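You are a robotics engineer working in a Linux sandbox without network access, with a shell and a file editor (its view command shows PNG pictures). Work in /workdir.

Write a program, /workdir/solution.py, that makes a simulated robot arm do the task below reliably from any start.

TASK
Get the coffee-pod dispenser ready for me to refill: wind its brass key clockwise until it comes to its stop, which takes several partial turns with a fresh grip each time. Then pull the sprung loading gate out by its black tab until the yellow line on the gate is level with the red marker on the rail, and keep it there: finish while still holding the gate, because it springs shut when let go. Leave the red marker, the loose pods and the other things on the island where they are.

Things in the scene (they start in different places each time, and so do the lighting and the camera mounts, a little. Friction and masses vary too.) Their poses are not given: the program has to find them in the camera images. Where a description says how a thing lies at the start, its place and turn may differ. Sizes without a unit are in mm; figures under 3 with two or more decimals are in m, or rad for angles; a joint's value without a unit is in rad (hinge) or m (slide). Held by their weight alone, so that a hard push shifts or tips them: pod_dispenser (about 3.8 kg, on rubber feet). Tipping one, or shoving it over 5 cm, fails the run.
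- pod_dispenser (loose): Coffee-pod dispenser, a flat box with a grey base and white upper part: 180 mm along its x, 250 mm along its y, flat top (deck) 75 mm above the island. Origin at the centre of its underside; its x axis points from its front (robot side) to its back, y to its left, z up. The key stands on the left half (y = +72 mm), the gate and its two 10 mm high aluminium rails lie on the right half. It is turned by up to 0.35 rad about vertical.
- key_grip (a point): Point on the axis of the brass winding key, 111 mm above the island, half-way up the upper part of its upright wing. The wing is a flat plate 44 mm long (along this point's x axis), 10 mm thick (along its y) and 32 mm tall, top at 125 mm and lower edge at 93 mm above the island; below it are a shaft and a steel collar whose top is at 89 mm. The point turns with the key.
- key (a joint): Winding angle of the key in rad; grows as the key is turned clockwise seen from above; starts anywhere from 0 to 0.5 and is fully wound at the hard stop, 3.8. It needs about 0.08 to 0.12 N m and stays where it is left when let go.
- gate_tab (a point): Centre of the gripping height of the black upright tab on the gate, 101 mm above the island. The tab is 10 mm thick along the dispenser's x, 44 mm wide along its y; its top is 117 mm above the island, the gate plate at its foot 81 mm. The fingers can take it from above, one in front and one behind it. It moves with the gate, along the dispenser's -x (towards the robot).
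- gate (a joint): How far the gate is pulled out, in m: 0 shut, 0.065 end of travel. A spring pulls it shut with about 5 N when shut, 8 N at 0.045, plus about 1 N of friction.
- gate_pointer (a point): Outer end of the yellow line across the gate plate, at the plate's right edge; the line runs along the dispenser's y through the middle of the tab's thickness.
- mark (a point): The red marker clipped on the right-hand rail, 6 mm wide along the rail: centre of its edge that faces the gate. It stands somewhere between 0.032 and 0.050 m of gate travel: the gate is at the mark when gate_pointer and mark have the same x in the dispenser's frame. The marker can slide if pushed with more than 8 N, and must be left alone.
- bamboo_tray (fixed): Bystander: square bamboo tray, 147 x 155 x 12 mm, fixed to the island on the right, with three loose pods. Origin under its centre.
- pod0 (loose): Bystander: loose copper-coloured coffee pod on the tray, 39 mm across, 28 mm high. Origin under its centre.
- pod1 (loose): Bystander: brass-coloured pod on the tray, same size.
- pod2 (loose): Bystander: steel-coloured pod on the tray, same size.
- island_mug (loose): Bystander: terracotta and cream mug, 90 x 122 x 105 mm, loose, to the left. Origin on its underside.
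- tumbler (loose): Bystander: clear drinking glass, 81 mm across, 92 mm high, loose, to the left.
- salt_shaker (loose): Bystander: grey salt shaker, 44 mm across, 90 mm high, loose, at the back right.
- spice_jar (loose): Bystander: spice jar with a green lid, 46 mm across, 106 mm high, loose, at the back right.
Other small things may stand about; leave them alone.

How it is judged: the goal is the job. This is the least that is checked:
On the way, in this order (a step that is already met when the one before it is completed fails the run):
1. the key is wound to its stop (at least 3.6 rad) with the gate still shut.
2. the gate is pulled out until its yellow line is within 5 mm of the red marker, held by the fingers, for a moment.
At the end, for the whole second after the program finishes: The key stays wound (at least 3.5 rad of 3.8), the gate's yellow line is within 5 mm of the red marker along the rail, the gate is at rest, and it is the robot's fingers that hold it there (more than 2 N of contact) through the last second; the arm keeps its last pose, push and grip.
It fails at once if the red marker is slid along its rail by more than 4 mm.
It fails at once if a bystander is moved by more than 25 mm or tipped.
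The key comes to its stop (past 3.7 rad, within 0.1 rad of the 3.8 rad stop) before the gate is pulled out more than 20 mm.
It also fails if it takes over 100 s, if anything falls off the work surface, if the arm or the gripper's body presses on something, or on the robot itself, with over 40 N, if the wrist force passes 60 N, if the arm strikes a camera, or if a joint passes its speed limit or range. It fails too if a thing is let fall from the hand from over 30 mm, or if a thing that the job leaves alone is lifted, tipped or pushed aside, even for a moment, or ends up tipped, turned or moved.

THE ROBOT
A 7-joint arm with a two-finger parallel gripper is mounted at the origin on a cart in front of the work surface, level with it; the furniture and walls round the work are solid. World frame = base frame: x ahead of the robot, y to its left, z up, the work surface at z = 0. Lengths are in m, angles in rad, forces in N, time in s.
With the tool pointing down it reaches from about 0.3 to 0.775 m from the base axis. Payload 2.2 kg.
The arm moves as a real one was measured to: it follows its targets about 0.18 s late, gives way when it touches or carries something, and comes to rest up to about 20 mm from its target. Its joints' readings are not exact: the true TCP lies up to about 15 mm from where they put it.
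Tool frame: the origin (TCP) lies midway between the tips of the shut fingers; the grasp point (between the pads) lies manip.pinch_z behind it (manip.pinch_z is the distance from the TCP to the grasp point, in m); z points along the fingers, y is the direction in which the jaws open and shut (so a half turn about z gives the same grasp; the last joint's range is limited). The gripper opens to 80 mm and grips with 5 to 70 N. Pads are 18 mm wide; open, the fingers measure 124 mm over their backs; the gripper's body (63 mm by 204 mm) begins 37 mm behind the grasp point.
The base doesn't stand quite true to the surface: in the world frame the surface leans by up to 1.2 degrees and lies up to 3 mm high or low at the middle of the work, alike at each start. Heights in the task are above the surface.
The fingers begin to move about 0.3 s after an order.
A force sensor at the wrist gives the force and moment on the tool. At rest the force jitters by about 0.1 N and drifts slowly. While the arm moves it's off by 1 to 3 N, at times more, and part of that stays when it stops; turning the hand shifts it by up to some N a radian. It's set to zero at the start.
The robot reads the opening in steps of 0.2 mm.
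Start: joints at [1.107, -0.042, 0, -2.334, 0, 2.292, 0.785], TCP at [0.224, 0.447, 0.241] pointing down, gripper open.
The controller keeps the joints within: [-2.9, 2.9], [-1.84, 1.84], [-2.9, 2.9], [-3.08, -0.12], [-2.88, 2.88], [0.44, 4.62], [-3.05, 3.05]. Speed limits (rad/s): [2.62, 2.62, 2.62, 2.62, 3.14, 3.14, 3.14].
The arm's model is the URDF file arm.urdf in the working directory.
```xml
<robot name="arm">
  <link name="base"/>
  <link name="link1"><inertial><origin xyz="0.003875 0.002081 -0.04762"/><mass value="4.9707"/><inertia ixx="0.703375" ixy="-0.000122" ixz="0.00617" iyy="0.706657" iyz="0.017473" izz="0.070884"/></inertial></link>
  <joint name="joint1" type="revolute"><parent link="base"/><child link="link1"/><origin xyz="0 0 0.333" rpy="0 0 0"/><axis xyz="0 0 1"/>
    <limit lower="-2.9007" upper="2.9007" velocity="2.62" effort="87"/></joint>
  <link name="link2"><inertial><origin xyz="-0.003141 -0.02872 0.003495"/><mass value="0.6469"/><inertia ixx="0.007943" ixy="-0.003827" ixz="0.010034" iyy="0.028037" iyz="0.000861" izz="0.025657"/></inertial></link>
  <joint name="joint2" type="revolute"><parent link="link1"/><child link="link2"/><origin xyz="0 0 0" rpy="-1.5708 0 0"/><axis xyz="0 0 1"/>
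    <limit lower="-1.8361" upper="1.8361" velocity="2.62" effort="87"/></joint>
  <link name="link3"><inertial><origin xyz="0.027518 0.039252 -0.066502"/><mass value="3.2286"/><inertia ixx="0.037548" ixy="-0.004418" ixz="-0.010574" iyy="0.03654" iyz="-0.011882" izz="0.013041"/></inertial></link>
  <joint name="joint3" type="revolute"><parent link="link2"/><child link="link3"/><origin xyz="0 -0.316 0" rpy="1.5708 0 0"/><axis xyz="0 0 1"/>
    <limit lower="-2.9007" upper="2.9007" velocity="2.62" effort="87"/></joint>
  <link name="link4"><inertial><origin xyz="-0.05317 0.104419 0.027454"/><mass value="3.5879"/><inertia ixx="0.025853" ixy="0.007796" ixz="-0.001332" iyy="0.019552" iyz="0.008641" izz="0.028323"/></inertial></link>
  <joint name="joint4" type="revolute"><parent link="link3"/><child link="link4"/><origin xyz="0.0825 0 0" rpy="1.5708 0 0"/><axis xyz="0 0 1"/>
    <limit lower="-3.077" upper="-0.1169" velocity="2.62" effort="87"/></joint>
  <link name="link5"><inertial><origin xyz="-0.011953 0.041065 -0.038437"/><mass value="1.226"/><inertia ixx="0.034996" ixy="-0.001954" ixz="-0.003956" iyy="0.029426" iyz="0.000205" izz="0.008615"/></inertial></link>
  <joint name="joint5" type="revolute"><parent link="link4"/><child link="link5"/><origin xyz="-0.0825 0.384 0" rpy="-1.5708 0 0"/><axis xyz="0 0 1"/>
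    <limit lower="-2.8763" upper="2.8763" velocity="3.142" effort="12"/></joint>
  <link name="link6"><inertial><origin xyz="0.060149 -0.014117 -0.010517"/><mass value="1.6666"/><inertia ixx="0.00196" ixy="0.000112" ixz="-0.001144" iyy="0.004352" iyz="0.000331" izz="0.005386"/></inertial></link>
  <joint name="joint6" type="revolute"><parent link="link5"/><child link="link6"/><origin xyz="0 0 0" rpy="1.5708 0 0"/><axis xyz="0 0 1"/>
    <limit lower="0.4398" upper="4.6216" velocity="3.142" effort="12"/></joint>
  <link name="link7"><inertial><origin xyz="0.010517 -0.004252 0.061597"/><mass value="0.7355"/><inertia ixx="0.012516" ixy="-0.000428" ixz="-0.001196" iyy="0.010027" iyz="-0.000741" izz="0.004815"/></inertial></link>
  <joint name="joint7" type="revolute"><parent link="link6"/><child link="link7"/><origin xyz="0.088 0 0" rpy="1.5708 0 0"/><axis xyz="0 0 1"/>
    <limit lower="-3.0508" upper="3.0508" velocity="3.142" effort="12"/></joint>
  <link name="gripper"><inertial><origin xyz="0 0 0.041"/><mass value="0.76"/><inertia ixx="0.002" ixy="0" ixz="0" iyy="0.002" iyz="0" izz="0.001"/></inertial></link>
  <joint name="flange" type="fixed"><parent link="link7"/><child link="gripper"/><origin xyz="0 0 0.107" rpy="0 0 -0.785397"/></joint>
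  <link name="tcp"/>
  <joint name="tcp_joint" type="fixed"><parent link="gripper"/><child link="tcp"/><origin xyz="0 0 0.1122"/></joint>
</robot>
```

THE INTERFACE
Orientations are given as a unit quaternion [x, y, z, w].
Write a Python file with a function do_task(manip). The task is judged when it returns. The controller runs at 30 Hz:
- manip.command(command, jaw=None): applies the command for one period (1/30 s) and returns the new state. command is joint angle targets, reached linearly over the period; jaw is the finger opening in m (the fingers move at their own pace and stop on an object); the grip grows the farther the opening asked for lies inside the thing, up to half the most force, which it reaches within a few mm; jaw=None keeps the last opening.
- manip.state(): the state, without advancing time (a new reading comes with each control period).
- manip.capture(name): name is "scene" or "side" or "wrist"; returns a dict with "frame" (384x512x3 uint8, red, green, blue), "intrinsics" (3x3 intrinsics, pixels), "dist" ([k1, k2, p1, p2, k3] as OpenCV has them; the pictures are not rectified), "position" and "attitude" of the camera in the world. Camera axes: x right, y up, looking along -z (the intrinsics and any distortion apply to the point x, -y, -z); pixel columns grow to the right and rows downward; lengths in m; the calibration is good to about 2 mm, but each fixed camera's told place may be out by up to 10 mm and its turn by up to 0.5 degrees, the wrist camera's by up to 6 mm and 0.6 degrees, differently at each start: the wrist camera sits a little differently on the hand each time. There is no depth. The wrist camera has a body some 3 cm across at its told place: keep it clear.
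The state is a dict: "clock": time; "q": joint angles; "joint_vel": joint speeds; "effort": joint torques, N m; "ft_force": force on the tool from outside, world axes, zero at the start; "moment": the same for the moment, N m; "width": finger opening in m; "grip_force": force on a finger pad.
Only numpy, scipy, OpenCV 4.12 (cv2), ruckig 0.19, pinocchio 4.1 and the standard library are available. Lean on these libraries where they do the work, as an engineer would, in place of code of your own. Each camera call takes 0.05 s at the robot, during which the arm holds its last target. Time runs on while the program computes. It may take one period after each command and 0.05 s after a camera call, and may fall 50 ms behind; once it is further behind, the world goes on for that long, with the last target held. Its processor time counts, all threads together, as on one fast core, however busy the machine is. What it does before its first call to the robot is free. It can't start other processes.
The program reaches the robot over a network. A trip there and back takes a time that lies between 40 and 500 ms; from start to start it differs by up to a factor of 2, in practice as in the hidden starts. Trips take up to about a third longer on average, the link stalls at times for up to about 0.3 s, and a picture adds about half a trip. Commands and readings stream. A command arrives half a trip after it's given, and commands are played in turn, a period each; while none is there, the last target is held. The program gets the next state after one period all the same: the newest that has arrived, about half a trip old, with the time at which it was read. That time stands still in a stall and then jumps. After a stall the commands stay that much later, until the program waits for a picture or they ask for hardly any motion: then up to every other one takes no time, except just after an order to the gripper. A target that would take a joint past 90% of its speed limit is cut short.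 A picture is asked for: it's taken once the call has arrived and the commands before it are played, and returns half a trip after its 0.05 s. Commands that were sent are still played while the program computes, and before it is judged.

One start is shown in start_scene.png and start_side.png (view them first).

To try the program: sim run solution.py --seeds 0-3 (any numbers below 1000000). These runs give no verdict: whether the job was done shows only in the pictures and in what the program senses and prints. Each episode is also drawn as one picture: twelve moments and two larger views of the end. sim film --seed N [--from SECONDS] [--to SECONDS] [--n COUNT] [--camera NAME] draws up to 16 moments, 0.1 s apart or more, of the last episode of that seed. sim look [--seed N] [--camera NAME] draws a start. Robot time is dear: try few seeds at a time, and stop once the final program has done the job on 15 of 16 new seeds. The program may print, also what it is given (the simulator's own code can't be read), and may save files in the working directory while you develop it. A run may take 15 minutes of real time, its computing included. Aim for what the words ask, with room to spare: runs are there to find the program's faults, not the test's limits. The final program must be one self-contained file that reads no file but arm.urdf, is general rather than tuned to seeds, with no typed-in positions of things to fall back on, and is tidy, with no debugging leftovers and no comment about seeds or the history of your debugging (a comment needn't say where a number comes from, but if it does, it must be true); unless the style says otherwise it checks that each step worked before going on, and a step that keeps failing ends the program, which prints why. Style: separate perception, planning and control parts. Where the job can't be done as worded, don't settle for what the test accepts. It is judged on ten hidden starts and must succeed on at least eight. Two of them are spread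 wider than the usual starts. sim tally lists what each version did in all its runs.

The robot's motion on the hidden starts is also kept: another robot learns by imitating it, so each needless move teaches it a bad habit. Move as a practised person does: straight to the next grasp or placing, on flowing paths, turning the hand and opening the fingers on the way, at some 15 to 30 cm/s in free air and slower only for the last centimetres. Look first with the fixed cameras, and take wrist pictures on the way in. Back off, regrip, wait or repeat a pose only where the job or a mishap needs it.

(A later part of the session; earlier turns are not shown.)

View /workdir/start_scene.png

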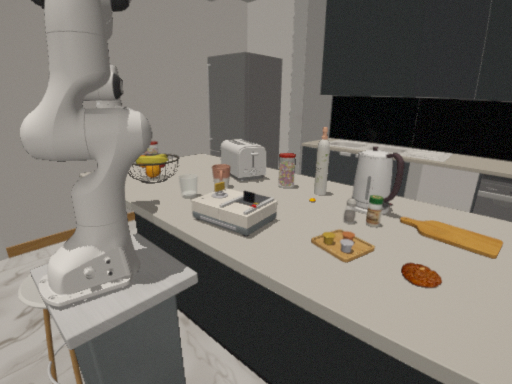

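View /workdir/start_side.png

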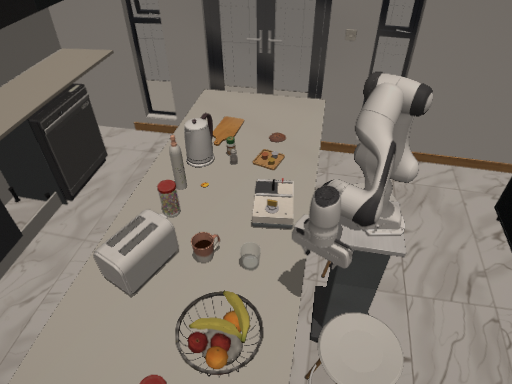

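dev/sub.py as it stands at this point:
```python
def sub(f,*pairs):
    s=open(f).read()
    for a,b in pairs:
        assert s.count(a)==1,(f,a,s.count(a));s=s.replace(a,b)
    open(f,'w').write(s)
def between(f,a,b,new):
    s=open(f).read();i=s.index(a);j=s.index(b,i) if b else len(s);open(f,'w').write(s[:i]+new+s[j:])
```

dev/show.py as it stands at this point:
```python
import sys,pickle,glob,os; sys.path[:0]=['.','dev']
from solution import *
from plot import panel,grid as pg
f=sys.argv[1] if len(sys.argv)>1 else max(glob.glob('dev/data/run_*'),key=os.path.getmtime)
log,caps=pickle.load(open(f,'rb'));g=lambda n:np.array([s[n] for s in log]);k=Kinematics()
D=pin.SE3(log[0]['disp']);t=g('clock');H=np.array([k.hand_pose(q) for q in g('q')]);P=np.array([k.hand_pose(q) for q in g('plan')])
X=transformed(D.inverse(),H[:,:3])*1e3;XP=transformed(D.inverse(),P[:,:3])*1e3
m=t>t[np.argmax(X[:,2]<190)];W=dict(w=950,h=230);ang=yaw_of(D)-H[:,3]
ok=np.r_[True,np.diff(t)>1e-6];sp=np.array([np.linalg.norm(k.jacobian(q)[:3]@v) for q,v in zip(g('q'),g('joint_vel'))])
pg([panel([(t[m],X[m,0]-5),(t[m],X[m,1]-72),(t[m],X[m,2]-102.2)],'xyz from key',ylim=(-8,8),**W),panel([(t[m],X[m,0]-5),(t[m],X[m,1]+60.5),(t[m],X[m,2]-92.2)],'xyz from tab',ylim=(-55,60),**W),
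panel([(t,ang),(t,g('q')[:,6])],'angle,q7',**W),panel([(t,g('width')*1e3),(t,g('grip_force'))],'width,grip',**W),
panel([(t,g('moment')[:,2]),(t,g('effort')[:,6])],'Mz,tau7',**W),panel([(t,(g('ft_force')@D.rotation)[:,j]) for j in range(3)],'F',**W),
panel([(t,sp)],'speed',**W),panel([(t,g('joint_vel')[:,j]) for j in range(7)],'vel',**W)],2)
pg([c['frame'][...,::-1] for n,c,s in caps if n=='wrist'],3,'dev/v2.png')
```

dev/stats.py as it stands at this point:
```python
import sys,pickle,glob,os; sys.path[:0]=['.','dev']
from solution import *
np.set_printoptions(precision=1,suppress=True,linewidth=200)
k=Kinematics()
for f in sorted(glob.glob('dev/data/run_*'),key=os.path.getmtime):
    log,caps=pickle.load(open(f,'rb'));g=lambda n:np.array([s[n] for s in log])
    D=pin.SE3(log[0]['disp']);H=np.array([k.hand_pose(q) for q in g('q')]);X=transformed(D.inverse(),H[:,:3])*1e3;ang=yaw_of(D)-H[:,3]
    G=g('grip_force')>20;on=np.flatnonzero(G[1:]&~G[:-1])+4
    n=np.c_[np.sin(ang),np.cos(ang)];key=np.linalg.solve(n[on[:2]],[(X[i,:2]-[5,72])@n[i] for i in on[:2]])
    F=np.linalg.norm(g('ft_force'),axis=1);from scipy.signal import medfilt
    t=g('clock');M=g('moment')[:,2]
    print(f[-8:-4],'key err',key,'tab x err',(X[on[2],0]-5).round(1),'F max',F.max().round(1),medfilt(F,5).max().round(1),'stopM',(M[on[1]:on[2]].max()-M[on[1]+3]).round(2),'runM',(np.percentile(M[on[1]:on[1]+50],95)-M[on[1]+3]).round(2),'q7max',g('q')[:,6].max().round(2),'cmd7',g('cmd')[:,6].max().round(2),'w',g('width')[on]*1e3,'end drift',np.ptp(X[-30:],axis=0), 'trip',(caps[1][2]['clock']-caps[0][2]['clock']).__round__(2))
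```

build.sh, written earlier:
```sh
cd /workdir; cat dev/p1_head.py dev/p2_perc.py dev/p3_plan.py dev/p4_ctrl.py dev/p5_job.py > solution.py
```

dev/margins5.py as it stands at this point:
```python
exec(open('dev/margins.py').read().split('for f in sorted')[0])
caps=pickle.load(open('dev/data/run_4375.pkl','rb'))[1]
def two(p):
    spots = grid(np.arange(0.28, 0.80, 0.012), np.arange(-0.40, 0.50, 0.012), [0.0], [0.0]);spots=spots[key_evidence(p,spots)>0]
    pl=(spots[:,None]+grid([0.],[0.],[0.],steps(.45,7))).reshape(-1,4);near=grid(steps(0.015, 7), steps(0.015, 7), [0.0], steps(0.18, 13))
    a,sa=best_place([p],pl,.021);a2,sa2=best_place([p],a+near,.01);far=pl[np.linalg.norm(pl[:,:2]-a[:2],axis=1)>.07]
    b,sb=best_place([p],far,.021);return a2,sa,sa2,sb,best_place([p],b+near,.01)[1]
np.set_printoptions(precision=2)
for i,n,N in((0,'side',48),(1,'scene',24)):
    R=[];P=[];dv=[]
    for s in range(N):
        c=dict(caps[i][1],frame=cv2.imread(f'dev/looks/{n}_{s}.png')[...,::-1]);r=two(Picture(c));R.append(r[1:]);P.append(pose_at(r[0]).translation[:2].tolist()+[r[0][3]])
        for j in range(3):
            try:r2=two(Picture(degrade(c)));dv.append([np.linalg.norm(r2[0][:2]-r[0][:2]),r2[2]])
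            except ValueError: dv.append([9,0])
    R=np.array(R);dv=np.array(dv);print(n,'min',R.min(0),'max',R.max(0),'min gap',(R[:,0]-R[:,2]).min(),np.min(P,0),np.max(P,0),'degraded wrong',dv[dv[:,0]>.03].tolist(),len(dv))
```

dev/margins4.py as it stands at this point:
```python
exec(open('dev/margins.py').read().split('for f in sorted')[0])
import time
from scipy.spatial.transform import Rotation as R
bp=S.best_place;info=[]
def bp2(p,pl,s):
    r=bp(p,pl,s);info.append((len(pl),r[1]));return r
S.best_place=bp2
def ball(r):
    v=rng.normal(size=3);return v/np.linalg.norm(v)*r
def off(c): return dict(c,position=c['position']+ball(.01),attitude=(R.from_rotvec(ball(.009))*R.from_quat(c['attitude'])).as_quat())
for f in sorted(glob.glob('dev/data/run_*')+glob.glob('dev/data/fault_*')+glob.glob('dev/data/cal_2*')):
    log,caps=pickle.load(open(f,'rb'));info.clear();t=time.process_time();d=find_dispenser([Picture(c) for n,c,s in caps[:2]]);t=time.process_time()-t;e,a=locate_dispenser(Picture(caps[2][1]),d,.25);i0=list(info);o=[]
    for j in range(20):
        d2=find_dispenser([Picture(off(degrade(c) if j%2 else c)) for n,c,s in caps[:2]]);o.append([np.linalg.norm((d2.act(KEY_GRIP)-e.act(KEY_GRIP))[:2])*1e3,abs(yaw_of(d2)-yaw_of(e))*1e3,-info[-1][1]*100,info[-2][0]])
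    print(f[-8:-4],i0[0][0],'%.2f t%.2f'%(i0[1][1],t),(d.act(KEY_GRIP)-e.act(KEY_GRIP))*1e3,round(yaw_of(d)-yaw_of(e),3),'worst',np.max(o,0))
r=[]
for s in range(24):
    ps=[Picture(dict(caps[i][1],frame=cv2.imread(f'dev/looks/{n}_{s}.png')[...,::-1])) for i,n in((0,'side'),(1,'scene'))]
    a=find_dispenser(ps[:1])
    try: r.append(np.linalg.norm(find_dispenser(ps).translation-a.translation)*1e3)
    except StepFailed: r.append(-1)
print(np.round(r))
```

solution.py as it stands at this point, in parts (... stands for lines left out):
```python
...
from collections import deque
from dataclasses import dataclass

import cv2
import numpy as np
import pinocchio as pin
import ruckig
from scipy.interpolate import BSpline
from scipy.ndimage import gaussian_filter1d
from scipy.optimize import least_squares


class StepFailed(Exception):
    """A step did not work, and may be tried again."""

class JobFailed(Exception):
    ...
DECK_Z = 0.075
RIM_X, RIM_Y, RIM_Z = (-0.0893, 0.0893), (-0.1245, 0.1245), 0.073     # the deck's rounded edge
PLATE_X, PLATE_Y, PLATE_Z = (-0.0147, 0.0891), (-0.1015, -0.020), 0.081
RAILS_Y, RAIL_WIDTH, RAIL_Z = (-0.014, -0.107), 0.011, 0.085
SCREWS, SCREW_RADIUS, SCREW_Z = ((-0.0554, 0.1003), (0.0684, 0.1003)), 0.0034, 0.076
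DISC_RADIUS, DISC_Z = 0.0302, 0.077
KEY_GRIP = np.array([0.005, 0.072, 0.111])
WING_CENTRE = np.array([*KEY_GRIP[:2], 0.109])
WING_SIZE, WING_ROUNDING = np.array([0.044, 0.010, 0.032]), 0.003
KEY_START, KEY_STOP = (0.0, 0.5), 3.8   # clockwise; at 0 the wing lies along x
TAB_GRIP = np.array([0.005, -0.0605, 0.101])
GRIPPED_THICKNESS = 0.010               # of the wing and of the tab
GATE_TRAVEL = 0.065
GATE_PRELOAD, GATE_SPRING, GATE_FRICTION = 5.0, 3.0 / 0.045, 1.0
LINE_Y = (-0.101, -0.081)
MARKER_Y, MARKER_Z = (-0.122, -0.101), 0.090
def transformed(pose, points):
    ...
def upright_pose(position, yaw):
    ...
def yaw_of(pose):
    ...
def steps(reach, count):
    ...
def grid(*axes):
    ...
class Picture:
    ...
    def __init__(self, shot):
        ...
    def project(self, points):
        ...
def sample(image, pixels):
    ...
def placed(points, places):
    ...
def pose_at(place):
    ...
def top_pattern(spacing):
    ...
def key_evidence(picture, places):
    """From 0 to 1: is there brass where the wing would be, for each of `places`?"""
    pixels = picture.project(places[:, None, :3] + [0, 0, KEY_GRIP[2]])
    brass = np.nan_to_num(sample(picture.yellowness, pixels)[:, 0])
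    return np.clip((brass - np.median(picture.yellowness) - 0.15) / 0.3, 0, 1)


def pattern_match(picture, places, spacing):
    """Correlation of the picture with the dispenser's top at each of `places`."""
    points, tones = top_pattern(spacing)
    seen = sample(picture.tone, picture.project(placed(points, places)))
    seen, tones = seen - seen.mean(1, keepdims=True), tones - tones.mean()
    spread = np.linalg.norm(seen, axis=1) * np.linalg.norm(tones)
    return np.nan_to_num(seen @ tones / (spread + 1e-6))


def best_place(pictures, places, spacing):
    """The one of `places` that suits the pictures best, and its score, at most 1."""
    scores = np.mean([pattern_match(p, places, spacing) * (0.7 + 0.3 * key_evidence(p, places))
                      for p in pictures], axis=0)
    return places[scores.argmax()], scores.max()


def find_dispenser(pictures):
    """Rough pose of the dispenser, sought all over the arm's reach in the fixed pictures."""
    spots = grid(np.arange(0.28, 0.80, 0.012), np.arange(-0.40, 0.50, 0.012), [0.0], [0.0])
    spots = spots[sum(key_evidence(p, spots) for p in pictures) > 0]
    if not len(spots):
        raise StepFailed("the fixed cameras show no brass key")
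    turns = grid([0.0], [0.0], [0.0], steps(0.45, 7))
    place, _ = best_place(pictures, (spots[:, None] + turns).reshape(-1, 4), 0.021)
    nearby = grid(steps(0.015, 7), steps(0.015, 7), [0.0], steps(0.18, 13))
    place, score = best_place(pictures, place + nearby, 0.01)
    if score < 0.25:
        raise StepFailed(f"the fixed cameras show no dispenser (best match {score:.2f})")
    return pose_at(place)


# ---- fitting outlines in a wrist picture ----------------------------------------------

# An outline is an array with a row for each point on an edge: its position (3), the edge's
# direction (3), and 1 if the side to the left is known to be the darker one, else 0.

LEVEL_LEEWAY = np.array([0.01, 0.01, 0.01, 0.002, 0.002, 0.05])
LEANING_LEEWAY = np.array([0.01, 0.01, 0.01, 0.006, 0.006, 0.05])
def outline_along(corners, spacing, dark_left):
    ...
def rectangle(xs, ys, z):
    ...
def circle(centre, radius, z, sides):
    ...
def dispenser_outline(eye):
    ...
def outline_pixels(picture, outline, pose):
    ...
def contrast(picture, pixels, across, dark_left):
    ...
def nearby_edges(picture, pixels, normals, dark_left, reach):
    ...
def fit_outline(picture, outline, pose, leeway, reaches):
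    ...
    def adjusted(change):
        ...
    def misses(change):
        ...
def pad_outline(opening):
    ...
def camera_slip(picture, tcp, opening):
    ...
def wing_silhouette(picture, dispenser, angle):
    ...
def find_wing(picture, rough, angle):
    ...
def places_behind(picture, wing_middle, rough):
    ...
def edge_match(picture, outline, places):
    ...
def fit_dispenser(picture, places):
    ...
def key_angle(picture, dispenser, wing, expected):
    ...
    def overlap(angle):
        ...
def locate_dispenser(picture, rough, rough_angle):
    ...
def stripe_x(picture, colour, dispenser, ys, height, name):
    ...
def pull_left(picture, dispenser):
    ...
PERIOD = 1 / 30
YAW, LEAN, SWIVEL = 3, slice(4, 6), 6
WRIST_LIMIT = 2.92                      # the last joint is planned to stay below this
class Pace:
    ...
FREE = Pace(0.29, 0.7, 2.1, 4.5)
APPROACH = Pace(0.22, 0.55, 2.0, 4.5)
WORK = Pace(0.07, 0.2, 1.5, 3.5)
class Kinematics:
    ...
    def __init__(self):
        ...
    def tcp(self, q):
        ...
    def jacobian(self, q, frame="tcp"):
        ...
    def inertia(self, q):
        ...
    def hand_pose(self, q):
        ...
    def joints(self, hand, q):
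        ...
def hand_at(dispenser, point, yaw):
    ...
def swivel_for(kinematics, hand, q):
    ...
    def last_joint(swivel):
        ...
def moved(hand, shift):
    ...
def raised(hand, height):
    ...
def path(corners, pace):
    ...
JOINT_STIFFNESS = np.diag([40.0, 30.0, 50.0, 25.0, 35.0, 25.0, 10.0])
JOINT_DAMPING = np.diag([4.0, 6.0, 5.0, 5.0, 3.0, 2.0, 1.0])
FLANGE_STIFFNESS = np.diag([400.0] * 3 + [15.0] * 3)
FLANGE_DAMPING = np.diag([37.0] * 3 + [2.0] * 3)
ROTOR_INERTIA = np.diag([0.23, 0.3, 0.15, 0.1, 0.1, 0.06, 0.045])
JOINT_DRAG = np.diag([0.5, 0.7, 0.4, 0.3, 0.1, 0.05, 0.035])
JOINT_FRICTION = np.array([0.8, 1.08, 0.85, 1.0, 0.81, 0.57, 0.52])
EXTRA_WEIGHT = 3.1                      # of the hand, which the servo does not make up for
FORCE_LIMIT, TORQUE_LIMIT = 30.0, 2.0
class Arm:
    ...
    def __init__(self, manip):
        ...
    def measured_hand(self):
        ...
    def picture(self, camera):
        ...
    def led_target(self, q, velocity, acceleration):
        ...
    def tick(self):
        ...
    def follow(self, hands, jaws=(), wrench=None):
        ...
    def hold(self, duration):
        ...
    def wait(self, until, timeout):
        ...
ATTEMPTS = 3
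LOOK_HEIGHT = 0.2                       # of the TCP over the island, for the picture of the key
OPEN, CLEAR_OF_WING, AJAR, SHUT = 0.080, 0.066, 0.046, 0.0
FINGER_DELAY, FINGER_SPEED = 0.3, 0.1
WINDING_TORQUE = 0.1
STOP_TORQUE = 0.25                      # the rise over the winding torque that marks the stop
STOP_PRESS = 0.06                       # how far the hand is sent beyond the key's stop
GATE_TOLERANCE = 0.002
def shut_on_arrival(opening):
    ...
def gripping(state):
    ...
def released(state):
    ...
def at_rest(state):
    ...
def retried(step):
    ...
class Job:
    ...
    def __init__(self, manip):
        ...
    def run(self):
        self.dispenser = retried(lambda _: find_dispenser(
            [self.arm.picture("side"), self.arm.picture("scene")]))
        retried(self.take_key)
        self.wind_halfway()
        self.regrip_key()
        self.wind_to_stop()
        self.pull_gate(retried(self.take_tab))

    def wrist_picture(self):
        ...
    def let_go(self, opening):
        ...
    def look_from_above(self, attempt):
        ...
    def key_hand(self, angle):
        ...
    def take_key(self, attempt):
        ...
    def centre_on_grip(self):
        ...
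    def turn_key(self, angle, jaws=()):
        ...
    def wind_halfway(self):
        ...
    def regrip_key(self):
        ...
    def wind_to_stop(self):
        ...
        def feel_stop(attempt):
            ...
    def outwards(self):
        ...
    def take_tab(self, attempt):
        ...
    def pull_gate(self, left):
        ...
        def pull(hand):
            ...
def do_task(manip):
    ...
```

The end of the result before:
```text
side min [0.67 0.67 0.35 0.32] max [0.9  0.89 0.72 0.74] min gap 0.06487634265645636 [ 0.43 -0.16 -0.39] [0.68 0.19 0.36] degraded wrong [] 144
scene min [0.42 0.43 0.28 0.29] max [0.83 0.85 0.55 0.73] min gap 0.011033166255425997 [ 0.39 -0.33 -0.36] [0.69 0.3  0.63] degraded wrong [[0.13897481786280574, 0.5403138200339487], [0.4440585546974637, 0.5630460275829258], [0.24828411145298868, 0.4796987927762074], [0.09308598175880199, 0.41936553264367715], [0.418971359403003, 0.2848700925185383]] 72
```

```bash
cd /workdir; cat > dev/margins6.py <<'E'
exec(open('dev/margins5.py').read().split('np.set_printoptions(precision=2)')[0].replace('return a2,sa,sa2,sb,best_place([p],b+near,.01)[1]','return a2,sa,b,sb'))
np.set_printoptions(precision=2)
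for s in range(48):
    p=Picture(dict(caps[0][1],frame=cv2.imread(f'dev/looks/side_{s}.png')[...,::-1]));a,sa,b,sb=two(p)
    if sa-sb<.25: print(s,a,round(sa,2),key_evidence(p,a[None]),b,round(sb,2),key_evidence(p,b[None]))
E
python3 dev/margins6.py
```

```text
20 [ 0.6  -0.05  0.   -0.03] 0.76 [1.] [ 0.74 -0.    0.    0.45] 0.6 [1.]
21 [ 0.64  0.05  0.   -0.3 ] 0.82 [1.] [0.76 0.03 0.   0.15] 0.63 [1.]
30 [0.56 0.12 0.   0.06] 0.85 [1.] [0.74 0.04 0.   0.3 ] 0.72 [1.]
33 [ 0.58  0.13  0.   -0.21] 0.72 [0.61] [0.76 0.01 0.   0.3 ] 0.66 [1.]
44 [ 0.5  -0.08  0.    0.33] 0.67 [0.4] [ 0.72 -0.    0.   -0.45] 0.5 [0.94]
```

```bash
cd /workdir; python3 - <<'E'
import sys;sys.path.insert(0,'dev')
from sub import *
f='dev/p2_perc.py'
between(f,'def pattern_match','# ---- fitting outlines','''def pattern_match(picture, places, spacing):
    """For each of `places`, at most 1: how much the picture looks like the dispenser there."""
    scores = np.zeros(len(places))
    brass = key_evidence(picture, places)
    likely = np.flatnonzero(brass)
    points, tones = top_pattern(spacing)
    tones -= tones.mean()
    for batch in np.array_split(likely, len(likely) // 8000 + 1) if len(likely) else ():
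        seen = sample(picture.tone, picture.project(placed(points, places[batch])))
        seen -= seen.mean(1, keepdims=True)
        spread = np.linalg.norm(seen, axis=1) * np.linalg.norm(tones) + 1e-6
        scores[batch] = np.nan_to_num(seen @ tones / spread) * (0.7 + 0.3 * brass[batch])
    return scores


def find_dispenser(main, witness):
    """Rough pose of the dispenser, sought all over the arm's reach in two fixed pictures.

    The cameras' calibrations disagree a little, so the witness need only see it close by.
    """
    axes = np.arange(0.28, 0.80, 0.012), np.arange(-0.40, 0.50, 0.012), [0.0], steps(0.45, 7)
    places = grid(*axes)
    support = pattern_match(witness, places, 0.021).reshape([len(axis) for axis in axes])
    support = maximum_filter(support, (7, 7, 1, 3)).ravel()
    place = places[(pattern_match(main, places, 0.021) + 0.5 * support).argmax()]
    places = place + grid(steps(0.015, 7), steps(0.015, 7), [0.0], steps(0.18, 13))
    scores = pattern_match(main, places, 0.01)
    if scores.max() < 0.45:
        raise StepFailed(f"the fixed cameras show no dispenser (best match {scores.max():.2f})")
    return pose_at(places[scores.argmax()])


''')
sub(f,("""    scores = np.zeros(len(places))
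    brass = key_evidence(picture, places)
    likely = np.flatnonzero(brass)
    points, tones = top_pattern(spacing)
    tones -= tones.mean()
    for batch in np.array_split(likely, len(likely) // 8000 + 1) if len(likely) else ():
        seen = sample(picture.tone, picture.project(placed(points, places[batch])))
        seen -= seen.mean(1, keepdims=True)
        spread = np.linalg.norm(seen, axis=1) * np.linalg.norm(tones) + 1e-6
        scores[batch] = np.nan_to_num(seen @ tones / spread) * (0.7 + 0.3 * brass[batch])
""","""    brass = key_evidence(picture, places)
    likely = brass > 0
    scores = np.zeros(len(places))
    if likely.any():
        points, tones = top_pattern(spacing)
        seen = sample(picture.tone, picture.project(placed(points, places[likely])))
        seen, tones = seen - seen.mean(1, keepdims=True), tones - tones.mean()
        spread = np.linalg.norm(seen, axis=1) * np.linalg.norm(tones) + 1e-6
        scores[likely] = np.nan_to_num(seen @ tones / spread) * (0.7 + 0.3 * brass[likely])
"""))
sub('dev/p1_head.py',("import gaussian_filter1d","import gaussian_filter1d, maximum_filter"))
sub('dev/p5_job.py',('''        self.dispenser = retried(lambda _: find_dispenser(
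            [self.arm.picture("side"), self.arm.picture("scene")]))
''','''        look = self.arm.picture
        self.dispenser = retried(lambda _: find_dispenser(look("side"), look("scene")))
'''))
E
sh dev/build.sh; export OMP_NUM_THREADS=1 OPENBLAS_NUM_THREADS=1
cat > dev/margins4.py <<'E'
exec(open('dev/margins.py').read().split('for f in sorted')[0])
import time
from scipy.spatial.transform import Rotation as R
np.set_printoptions(precision=2)
def ball(r):
    v=rng.normal(size=3);return v/np.linalg.norm(v)*r
def off(c): return dict(c,position=c['position']+ball(.01),attitude=(R.from_rotvec(ball(.009))*R.from_quat(c['attitude'])).as_quat())
for f in sorted(glob.glob('dev/data/run_*')+glob.glob('dev/data/fault_*')+glob.glob('dev/data/cal_2*')):
    log,caps=pickle.load(open(f,'rb'));t=time.process_time();d=find_dispenser(*[Picture(c) for n,c,s in caps[:2]]);t=time.process_time()-t;e,a=locate_dispenser(Picture(caps[2][1]),d,.25);o=[]
    for j in range(30):
        d2=find_dispenser(*[Picture(off(degrade(c) if j%2 else c)) for n,c,s in caps[:2]]);o.append([np.linalg.norm((d2.act(KEY_GRIP)-e.act(KEY_GRIP))[:2])*1e3,abs(yaw_of(d2)-yaw_of(e))])
    print(f[-8:-4],'t%.2f'%t,(d.act(KEY_GRIP)-e.act(KEY_GRIP))*1e3,round(yaw_of(d)-yaw_of(e),3),'worst',np.max(o,0))
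r=[]
for s in range(24):
    ps=[Picture(dict(caps[i][1],frame=cv2.imread(f'dev/looks/{n}_{s}.png')[...,::-1])) for i,n in((0,'side'),(1,'scene'))]
    r.append(np.linalg.norm(find_dispenser(*ps).translation-find_dispenser(ps[0],ps[0]).translation)*1e3)
print(np.round(r))
E
python3 dev/margins4.py; awk 'length>100{print FILENAME": "FNR}' solution.py
```

```text
2577 t0.07 [  2.5  -10.54  -7.24] -0.015 worst [33.84  0.02]
4884 t0.05 [ -7.56 -10.04  -7.26] -0.0 worst [35.33  0.03]
0035 t0.05 [12.76  6.9  -3.12] 0.032 worst [42.85  0.06]
4375 t0.05 [-13.63  -3.9   -5.34] 0.041 worst [37.47  0.04]
5634 t0.05 [-15.98   7.56  -3.66] 0.004 worst [42.18  0.03]
6200 t0.05 [-16.63   4.42  -5.6 ] -0.015 worst [38.37  0.04]
7506 t0.05 [-11.05  13.99  -9.63] 0.002 worst [48.47  0.03]
[0. 0. 3. 0. 0. 0. 0. 0. 0. 0. 0. 0. 0. 0. 0. 0. 0. 0. 0. 0. 0. 0. 0. 0.]
```

```bash
cd /workdir; sed -n 1,160p solution.py | sed -n 95,160p; sim run solution.py --seeds 1000-1003
```

```text

def sample(image, pixels):
    """Values of `image` at a 2-D array of pixels; NaN outside it."""
    return cv2.remap(image, pixels.astype(np.float32), None, cv2.INTER_LINEAR,
                     borderMode=cv2.BORDER_CONSTANT, borderValue=(np.nan,) * 3)


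# ---- finding the dispenser by its pattern of light and dark ---------------------------

# A place is a guess at the dispenser's pose: x, y, z of the foot of the key's axis, and yaw.

def placed(points, places):
    """Points measured from the key's axis, in the world, for each of `places`."""
    flat = (points[:, 0] + 1j * points[:, 1]) * np.exp(1j * places[:, 3:])
    turned = np.stack(np.broadcast_arrays(flat.real, flat.imag, points[:, 2]), -1)
    return turned + places[:, None, :3]


def pose_at(place):
    return upright_pose(place[:3], place[3]) * upright_pose([*-KEY_GRIP[:2], 0], 0.0)


def top_pattern(spacing):
    """Points on top of the dispenser, measured from the key's axis, and their tones."""
    x, y = grid(*(np.arange(low + 0.006, high, spacing) for low, high in (RIM_X, RIM_Y))).T
    from_key = np.hypot(x - KEY_GRIP[0], y - KEY_GRIP[1])
    plate = (x > PLATE_X[0]) & (y > PLATE_Y[0]) & (y < PLATE_Y[1])
    rail = np.min([abs(y - middle) for middle in RAILS_Y], axis=0) < RAIL_WIDTH / 2
    parts = [plate, rail, from_key < DISC_RADIUS]
    z = np.select(parts, [PLATE_Z, RAIL_Z, DISC_Z], DECK_Z)
    return np.c_[x - KEY_GRIP[0], y - KEY_GRIP[1], z], np.select(parts, [-1.0, -0.25, -0.5], 0.0)


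def key_evidence(picture, places):
    """From 0 to 1: is there brass where the wing would be, for each of `places`?"""
    pixels = picture.project(places[:, None, :3] + [0, 0, KEY_GRIP[2]])
    brass = np.nan_to_num(sample(picture.yellowness, pixels)[:, 0])
    return np.clip((brass - np.median(picture.yellowness) - 0.15) / 0.3, 0, 1)


def pattern_match(picture, places, spacing):
    """For each of `places`, at most 1: how much the picture looks like the dispenser there."""
    brass = key_evidence(picture, places)
    likely = brass > 0
    scores = np.zeros(len(places))
    if likely.any():
        points, tones = top_pattern(spacing)
        seen = sample(picture.tone, picture.project(placed(points, places[likely])))
        seen, tones = seen - seen.mean(1, keepdims=True), tones - tones.mean()
        spread = np.linalg.norm(seen, axis=1) * np.linalg.norm(tones) + 1e-6
        scores[likely] = np.nan_to_num(seen @ tones / spread) * (0.7 + 0.3 * brass[likely])
    return scores


def find_dispenser(main, witness):
    """Rough pose of the dispenser, sought all over the arm's reach in two fixed pictures.

    The cameras' calibrations disagree a little, so the witness need only see it close by.
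    """
    axes = np.arange(0.28, 0.80, 0.012), np.arange(-0.40, 0.50, 0.012), [0.0], steps(0.45, 7)
    places = grid(*axes)
    support = pattern_match(witness, places, 0.021).reshape([len(axis) for axis in axes])
    support = maximum_filter(support, (7, 7, 1, 3)).ravel()
    place = places[(pattern_match(main, places, 0.021) + 0.5 * support).argmax()]
    places = place + grid(steps(0.015, 7), steps(0.015, 7), [0.0], steps(0.18, 13))
    scores = pattern_match(main, places, 0.01)
seed 1000: ran (18.23 s, 0.17 s of it while the program computed)
  peaks (forces smoothed over 0.04 s; joint_speed as a share of its limit): {'wrist_N': 8.54, 'joint_speed': 0.65}
  printed:
    The key is at its stop, felt at 3.83 rad.
    Holding the gate, its line 0.4 mm from the marker.
seed 1001: ran (19.32 s, 0.1 s of it while the program computed)
  peaks (forces smoothed over 0.04 s; joint_speed as a share of its limit): {'wrist_N': 12.51, 'joint_speed': 0.65}
  printed:
    The key is at its stop, felt at 3.83 rad.
    Holding the gate, its line 1.4 mm from the marker.
seed 1002: ran (17.31 s, 0.2 s of it while the program computed)
  peaks (forces smoothed over 0.04 s; joint_speed as a share of its limit): {'wrist_N': 8.93, 'joint_speed': 0.65}
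  printed:
    The key is at its stop, felt at 3.83 rad.
    Holding the gate, its line 1.0 mm from the marker.
seed 1003: ran (17.94 s, 0.17 s of it while the program computed)
  peaks (forces smoothed over 0.04 s; joint_speed as a share of its limit): {'wrist_N': 13.18, 'joint_speed': 0.65}
  printed:
    The key is at its stop, felt at 3.84 rad.
    Holding the gate, its line 0.0 mm from the marker.
seed 1000 drawn, picture: /workdir/pics/film_13_1000.png
seed 1001 drawn, picture: /workdir/pics/film_13_1001.png
seed 1002 drawn, picture: /workdir/pics/film_13_1002.png
seed 1003 drawn, picture: /workdir/pics/film_13_1003.png
4 run
```

```bash
cd /workdir; cat > dev/swivel.py <<'E'
import sys; sys.path[:0]=['/workdir','/workdir/dev']
import solution as S, logged
S.WRIST_LIMIT=2.68
do_task=logged.do_task
E
sim run dev/swivel.py --seeds 13; python3 dev/show.py; python3 dev/stats.py | tail -1;  sim film --seed 1001 --from 3.5 --to 19 --n 16 --camera wrist
```

View /workdir/dev/v.png

```text
seed 13: ran (20.0 s, 0.19 s of it while the program computed)
  peaks (forces smoothed over 0.04 s; joint_speed as a share of its limit): {'wrist_N': 9.54, 'joint_speed': 0.65}
  printed:
    The key is at its stop, felt at 3.83 rad.
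    Holding the gate, its line 0.6 mm from the marker.
    after: left 0.5 mm
    [0.501 0.18  0.004] [-0.022 -0.014 -0.164] [-2.6 -1.7  2.8]
    saved dev/data/run_6200.pkl
seed 13 drawn, picture: /workdir/pics/film_14_13.png
1 run
6200 key err [-0.1  0.2] tab x err -1.3 F max 14.8 14.7 stopM 0.47 runM 0.08 q7max 2.69 cmd7 2.73 w [9.8 9.8 9.8] end drift [0. 0. 0.] trip 0.46
picture: /workdir/pics/part_0_1001.png
```

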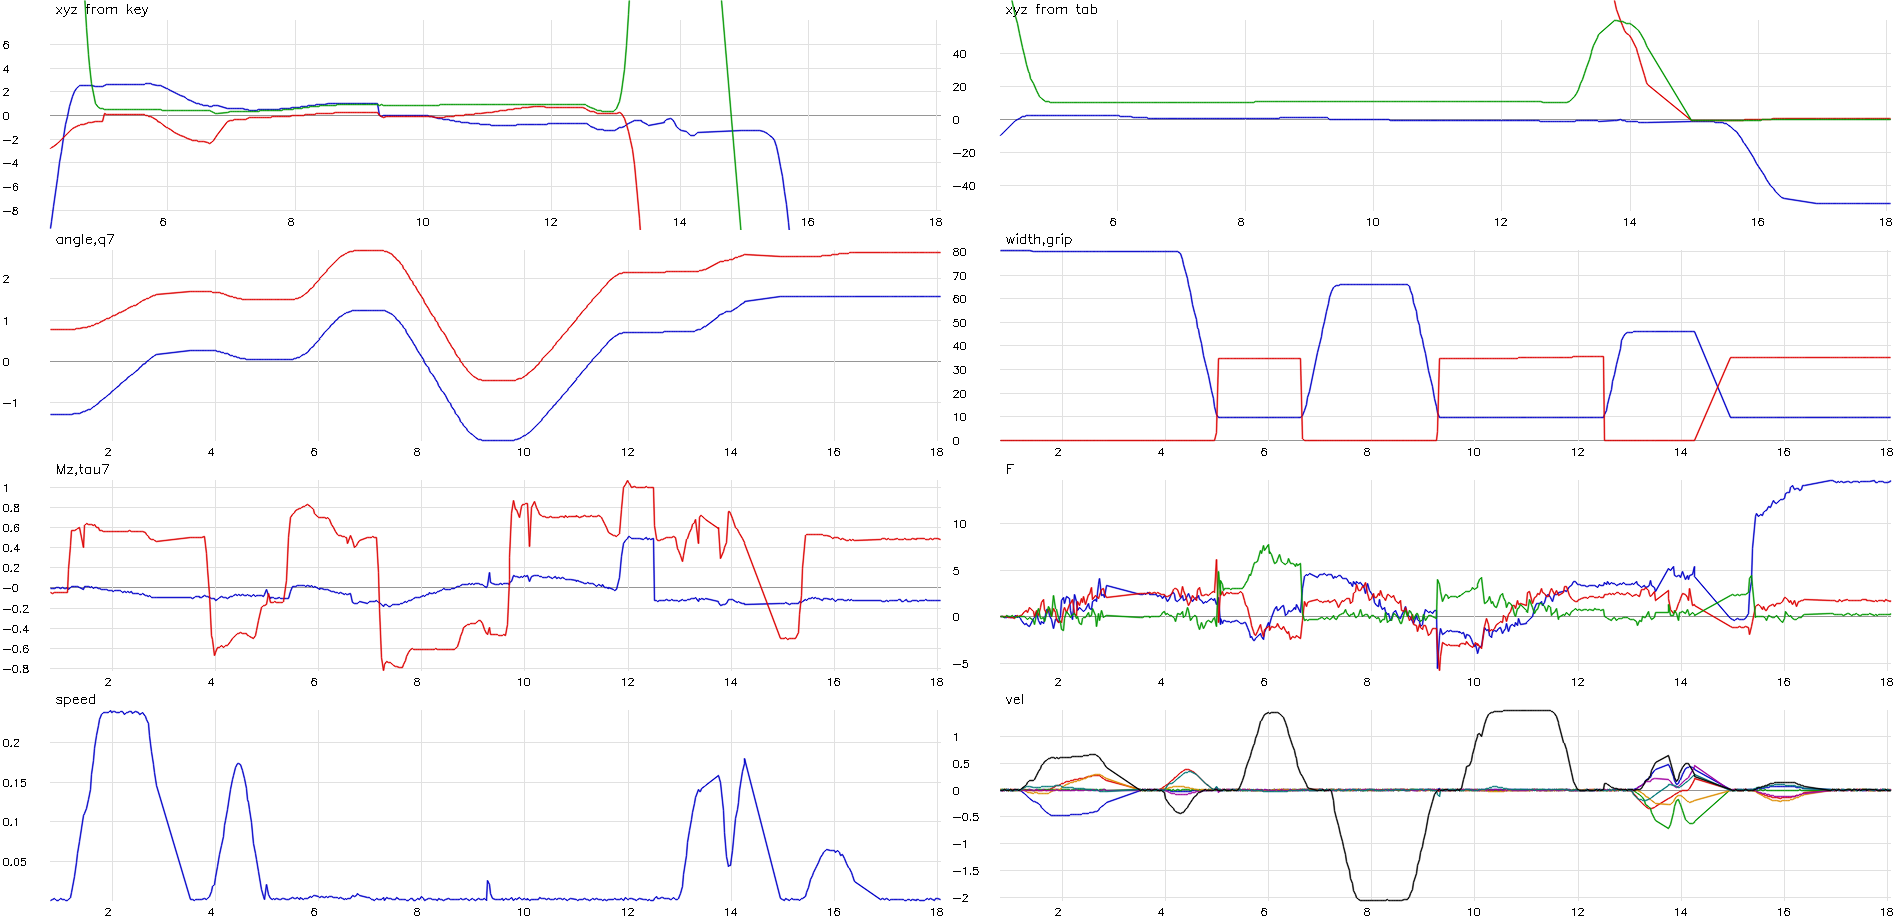

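View /workdir/pics/part_0_1001.png

```bash
cd /workdir; sim run solution.py --seeds 1004-1009 | grep -v drawn; sim run solution.py --seeds 1010-1015 | grep -v drawn; sim tally
python3 -c "
import cv2,glob,numpy as np
fs=sorted(glob.glob('pics/film_*_10??.png'),key=lambda f:f[-8:]);print(len(fs))
a=[cv2.putText(cv2.resize(cv2.imread(f)[675:],None,fx=.42,fy=.42,interpolation=cv2.INTER_AREA),f[-8:-4],(200,20),0,.6,(0,0,255),2) for f in fs]
cv2.imwrite('dev/v.png',np.vstack([np.hstack(a[i:i+4]) for i in range(0,16,4)]))"
```

View /workdir/dev/v.png

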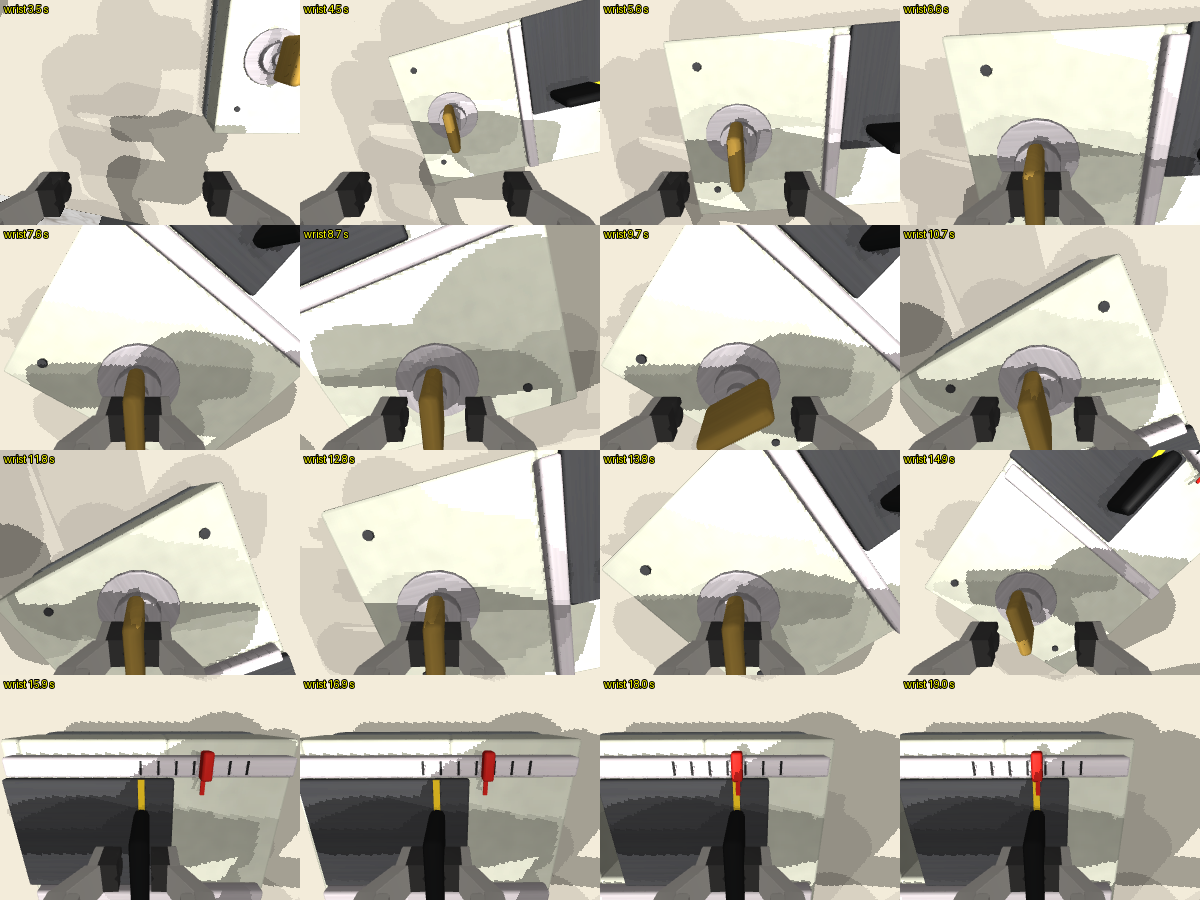

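```text
seed 1004: ran (18.64 s, 0.2 s of it while the program computed)
  peaks (forces smoothed over 0.04 s; joint_speed as a share of its limit): {'wrist_N': 13.23, 'joint_speed': 0.65}
  printed:
    The key is at its stop, felt at 3.83 rad.
    Holding the gate, its line 0.6 mm from the marker.
seed 1005: ran (16.99 s, 0.16 s of it while the program computed)
  peaks (forces smoothed over 0.04 s; joint_speed as a share of its limit): {'wrist_N': 10.06, 'joint_speed': 0.65}
  printed:
    The key is at its stop, felt at 3.82 rad.
    Holding the gate, its line 0.4 mm from the marker.
seed 1006: ran (18.02 s, 0.21 s of it while the program computed)
  peaks (forces smoothed over 0.04 s; joint_speed as a share of its limit): {'wrist_N': 10.96, 'joint_speed': 0.65}
  printed:
    The key is at its stop, felt at 3.83 rad.
    Holding the gate, its line 0.1 mm from the marker.
seed 1007: ran (17.16 s, 0.19 s of it while the program computed)
  peaks (forces smoothed over 0.04 s; joint_speed as a share of its limit): {'wrist_N': 9.59, 'joint_speed': 0.65}
  printed:
    The key is at its stop, felt at 3.82 rad.
    Holding the gate, its line 1.1 mm from the marker.
seed 1008: ran (17.8 s, 0.12 s of it while the program computed)
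  peaks (forces smoothed over 0.04 s; joint_speed as a share of its limit): {'wrist_N': 13.01, 'joint_speed': 0.65}
  printed:
    The key is at its stop, felt at 3.84 rad.
    Holding the gate, its line 1.0 mm from the marker.
seed 1009: ran (16.67 s, 0.16 s of it while the program computed)
  peaks (forces smoothed over 0.04 s; joint_speed as a share of its limit): {'wrist_N': 9.52, 'joint_speed': 0.65}
  printed:
    The key is at its stop, felt at 3.84 rad.
    Holding the gate, its line 0.3 mm from the marker.
6 run
seed 1010: ran (17.44 s, 0.17 s of it while the program computed)
  peaks (forces smoothed over 0.04 s; joint_speed as a share of its limit): {'wrist_N': 12.37, 'joint_speed': 0.65}
  printed:
    The key is at its stop, felt at 3.83 rad.
    Holding the gate, its line 0.6 mm from the marker.
seed 1011: ran (19.07 s, 0.18 s of it while the program computed)
  peaks (forces smoothed over 0.04 s; joint_speed as a share of its limit): {'wrist_N': 10.1, 'joint_speed': 0.65}
  printed:
    The key is at its stop, felt at 3.82 rad.
    Holding the gate, its line 0.9 mm from the marker.
seed 1012: ran (17.01 s, 0.18 s of it while the program computed)
  peaks (forces smoothed over 0.04 s; joint_speed as a share of its limit): {'wrist_N': 13.03, 'joint_speed': 0.65}
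  printed:
    The key is at its stop, felt at 3.83 rad.
    Holding the gate, its line 0.2 mm from the marker.
seed 1013: ran (18.23 s, 0.2 s of it while the program computed)
  peaks (forces smoothed over 0.04 s; joint_speed as a share of its limit): {'wrist_N': 10.91, 'joint_speed': 0.65}
  printed:
    The key is at its stop, felt at 3.83 rad.
    Holding the gate, its line 0.5 mm from the marker.
seed 1014: ran (17.29 s, 0.2 s of it while the program computed)
  peaks (forces smoothed over 0.04 s; joint_speed as a share of its limit): {'wrist_N': 12.26, 'joint_speed': 0.65}
  printed:
    The key is at its stop, felt at 3.83 rad.
    Holding the gate, its line 0.1 mm from the marker.
seed 1015: ran (18.58 s, 0.17 s of it while the program computed)
  peaks (forces smoothed over 0.04 s; joint_speed as a share of its limit): {'wrist_N': 8.46, 'joint_speed': 0.65}
  printed:
    The key is at its stop, felt at 3.83 rad.
    Holding the gate, its line 0.8 mm from the marker.
6 run
version 1, dev/probe0.py: 1 runs, on seeds 1; peak wrist force 1 N, highest fall 0 mm, largest shift of a thing to be left alone 1 mm
version 2, dev/calib.py: 2 runs, on seeds 11,16; peak wrist force 1 N, highest fall 0 mm, largest shift of a thing to be left alone 1 mm
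version 3, dev/logged.py: 3 runs, on seeds 1,11,13; peak wrist force 14 N, highest fall 0 mm, largest shift of a thing to be left alone 1 mm
version 4, dev/faults.py: 1 runs, on seeds 3; peak wrist force 13 N, highest fall 0 mm, largest shift of a thing to be left alone 0 mm
version 5, dev/logged.py: 2 runs, on seeds 22-23; peak wrist force 13 N, highest fall 0 mm, largest shift of a thing to be left alone 0 mm
version 6, solution.py as it stands: 16 runs, on seeds 1000-1015; peak wrist force 13 N, highest fall 0 mm, largest shift of a thing to be left alone 1 mm
version 7, dev/swivel.py: 1 runs, on seeds 13; peak wrist force 10 N, highest fall 0 mm, largest shift of a thing to be left alone 0 mm
16
```

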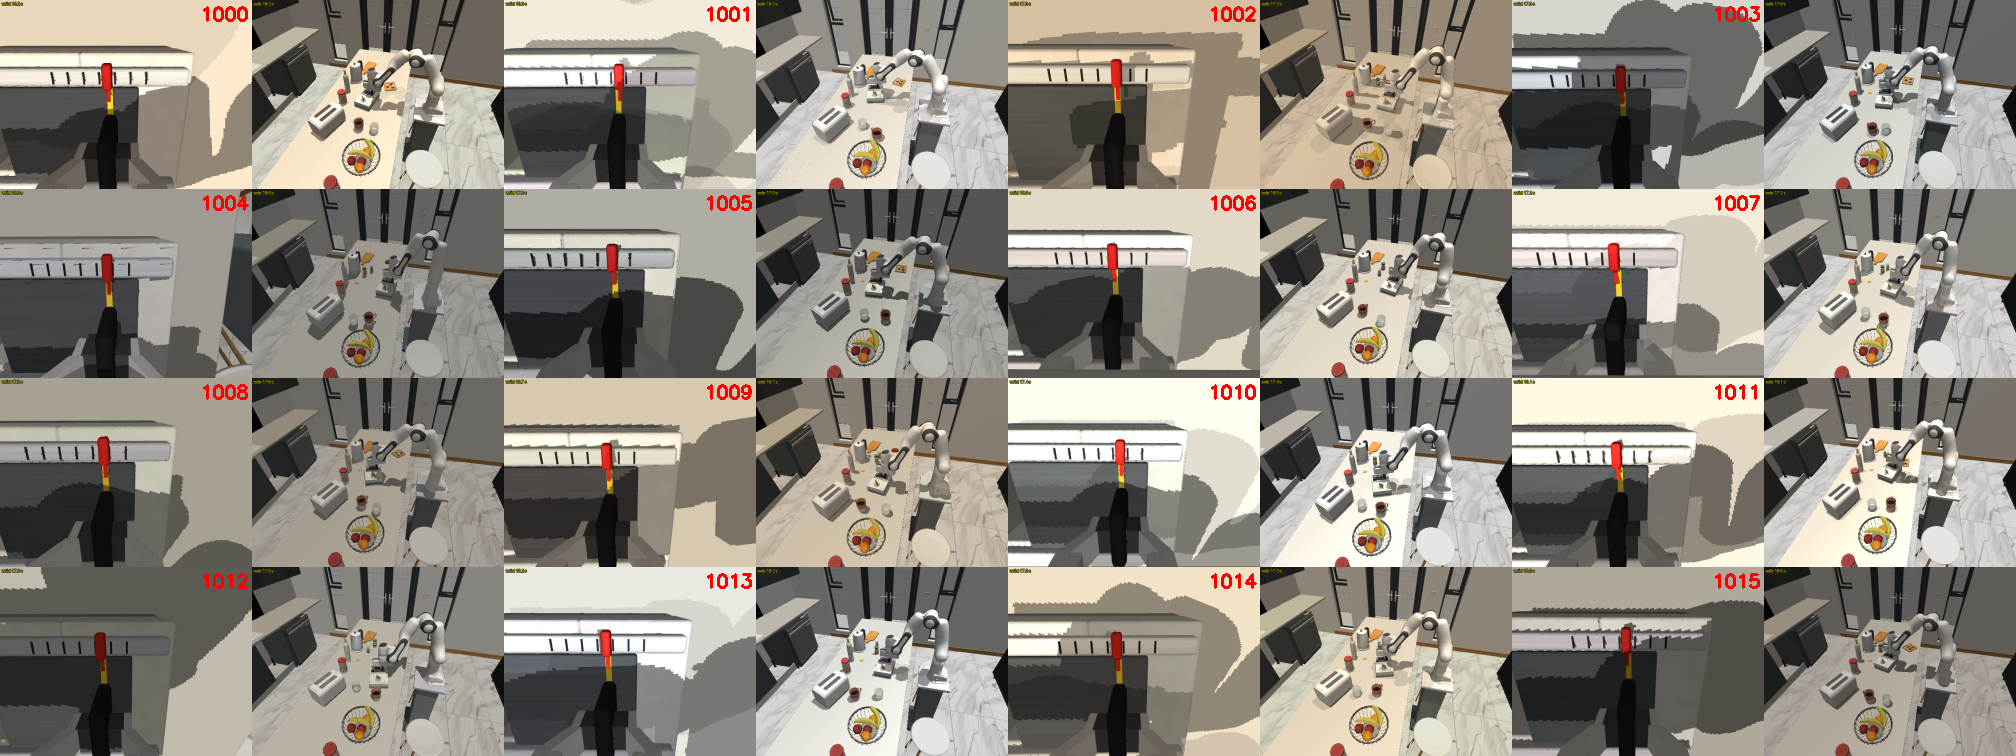

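```bash
cd /workdir; python3 - <<'E'
import ast,re
s=open('solution.py').read();t=ast.parse(s)
names=[n.name for n in ast.walk(t) if isinstance(n,(ast.FunctionDef,ast.ClassDef))]+[n.id for n in ast.walk(t) if isinstance(n,ast.Name) and n.id.isupper()]+[a.asname or a.name for n in ast.walk(t) if isinstance(n,(ast.Import,ast.ImportFrom)) for a in n.names]
print('used once:',sorted({n for n in names if len(re.findall(r'\b'+n+r'\b',s))<2}));print(len(s.splitlines()),'lines')
E
grep -n -i -E "seed|debug|open\(|pickle|print\(" solution.py; sim tally | grep solution.py
```

```text
used once: ['do_task']
784 lines
278:        print("The finger pads are unclear; taking the wrist camera's place as told.")
629:            print(f"Try {attempt + 1} of {ATTEMPTS} failed: {why}.")
713:            print("The fresh grip missed the key.")
734:        print(f"The key is at its stop, felt at {self.angle:.2f} rad.")
774:                print(f"Holding the gate, its line {abs(left) * 1000:.1f} mm from the marker.")
784:        print(f"Stopped: {why}.")
version 6, solution.py as it stands: 16 runs, on seeds 1000-1015; peak wrist force 13 N, highest fall 0 mm, largest shift of a thing to be left alone 1 mm
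```

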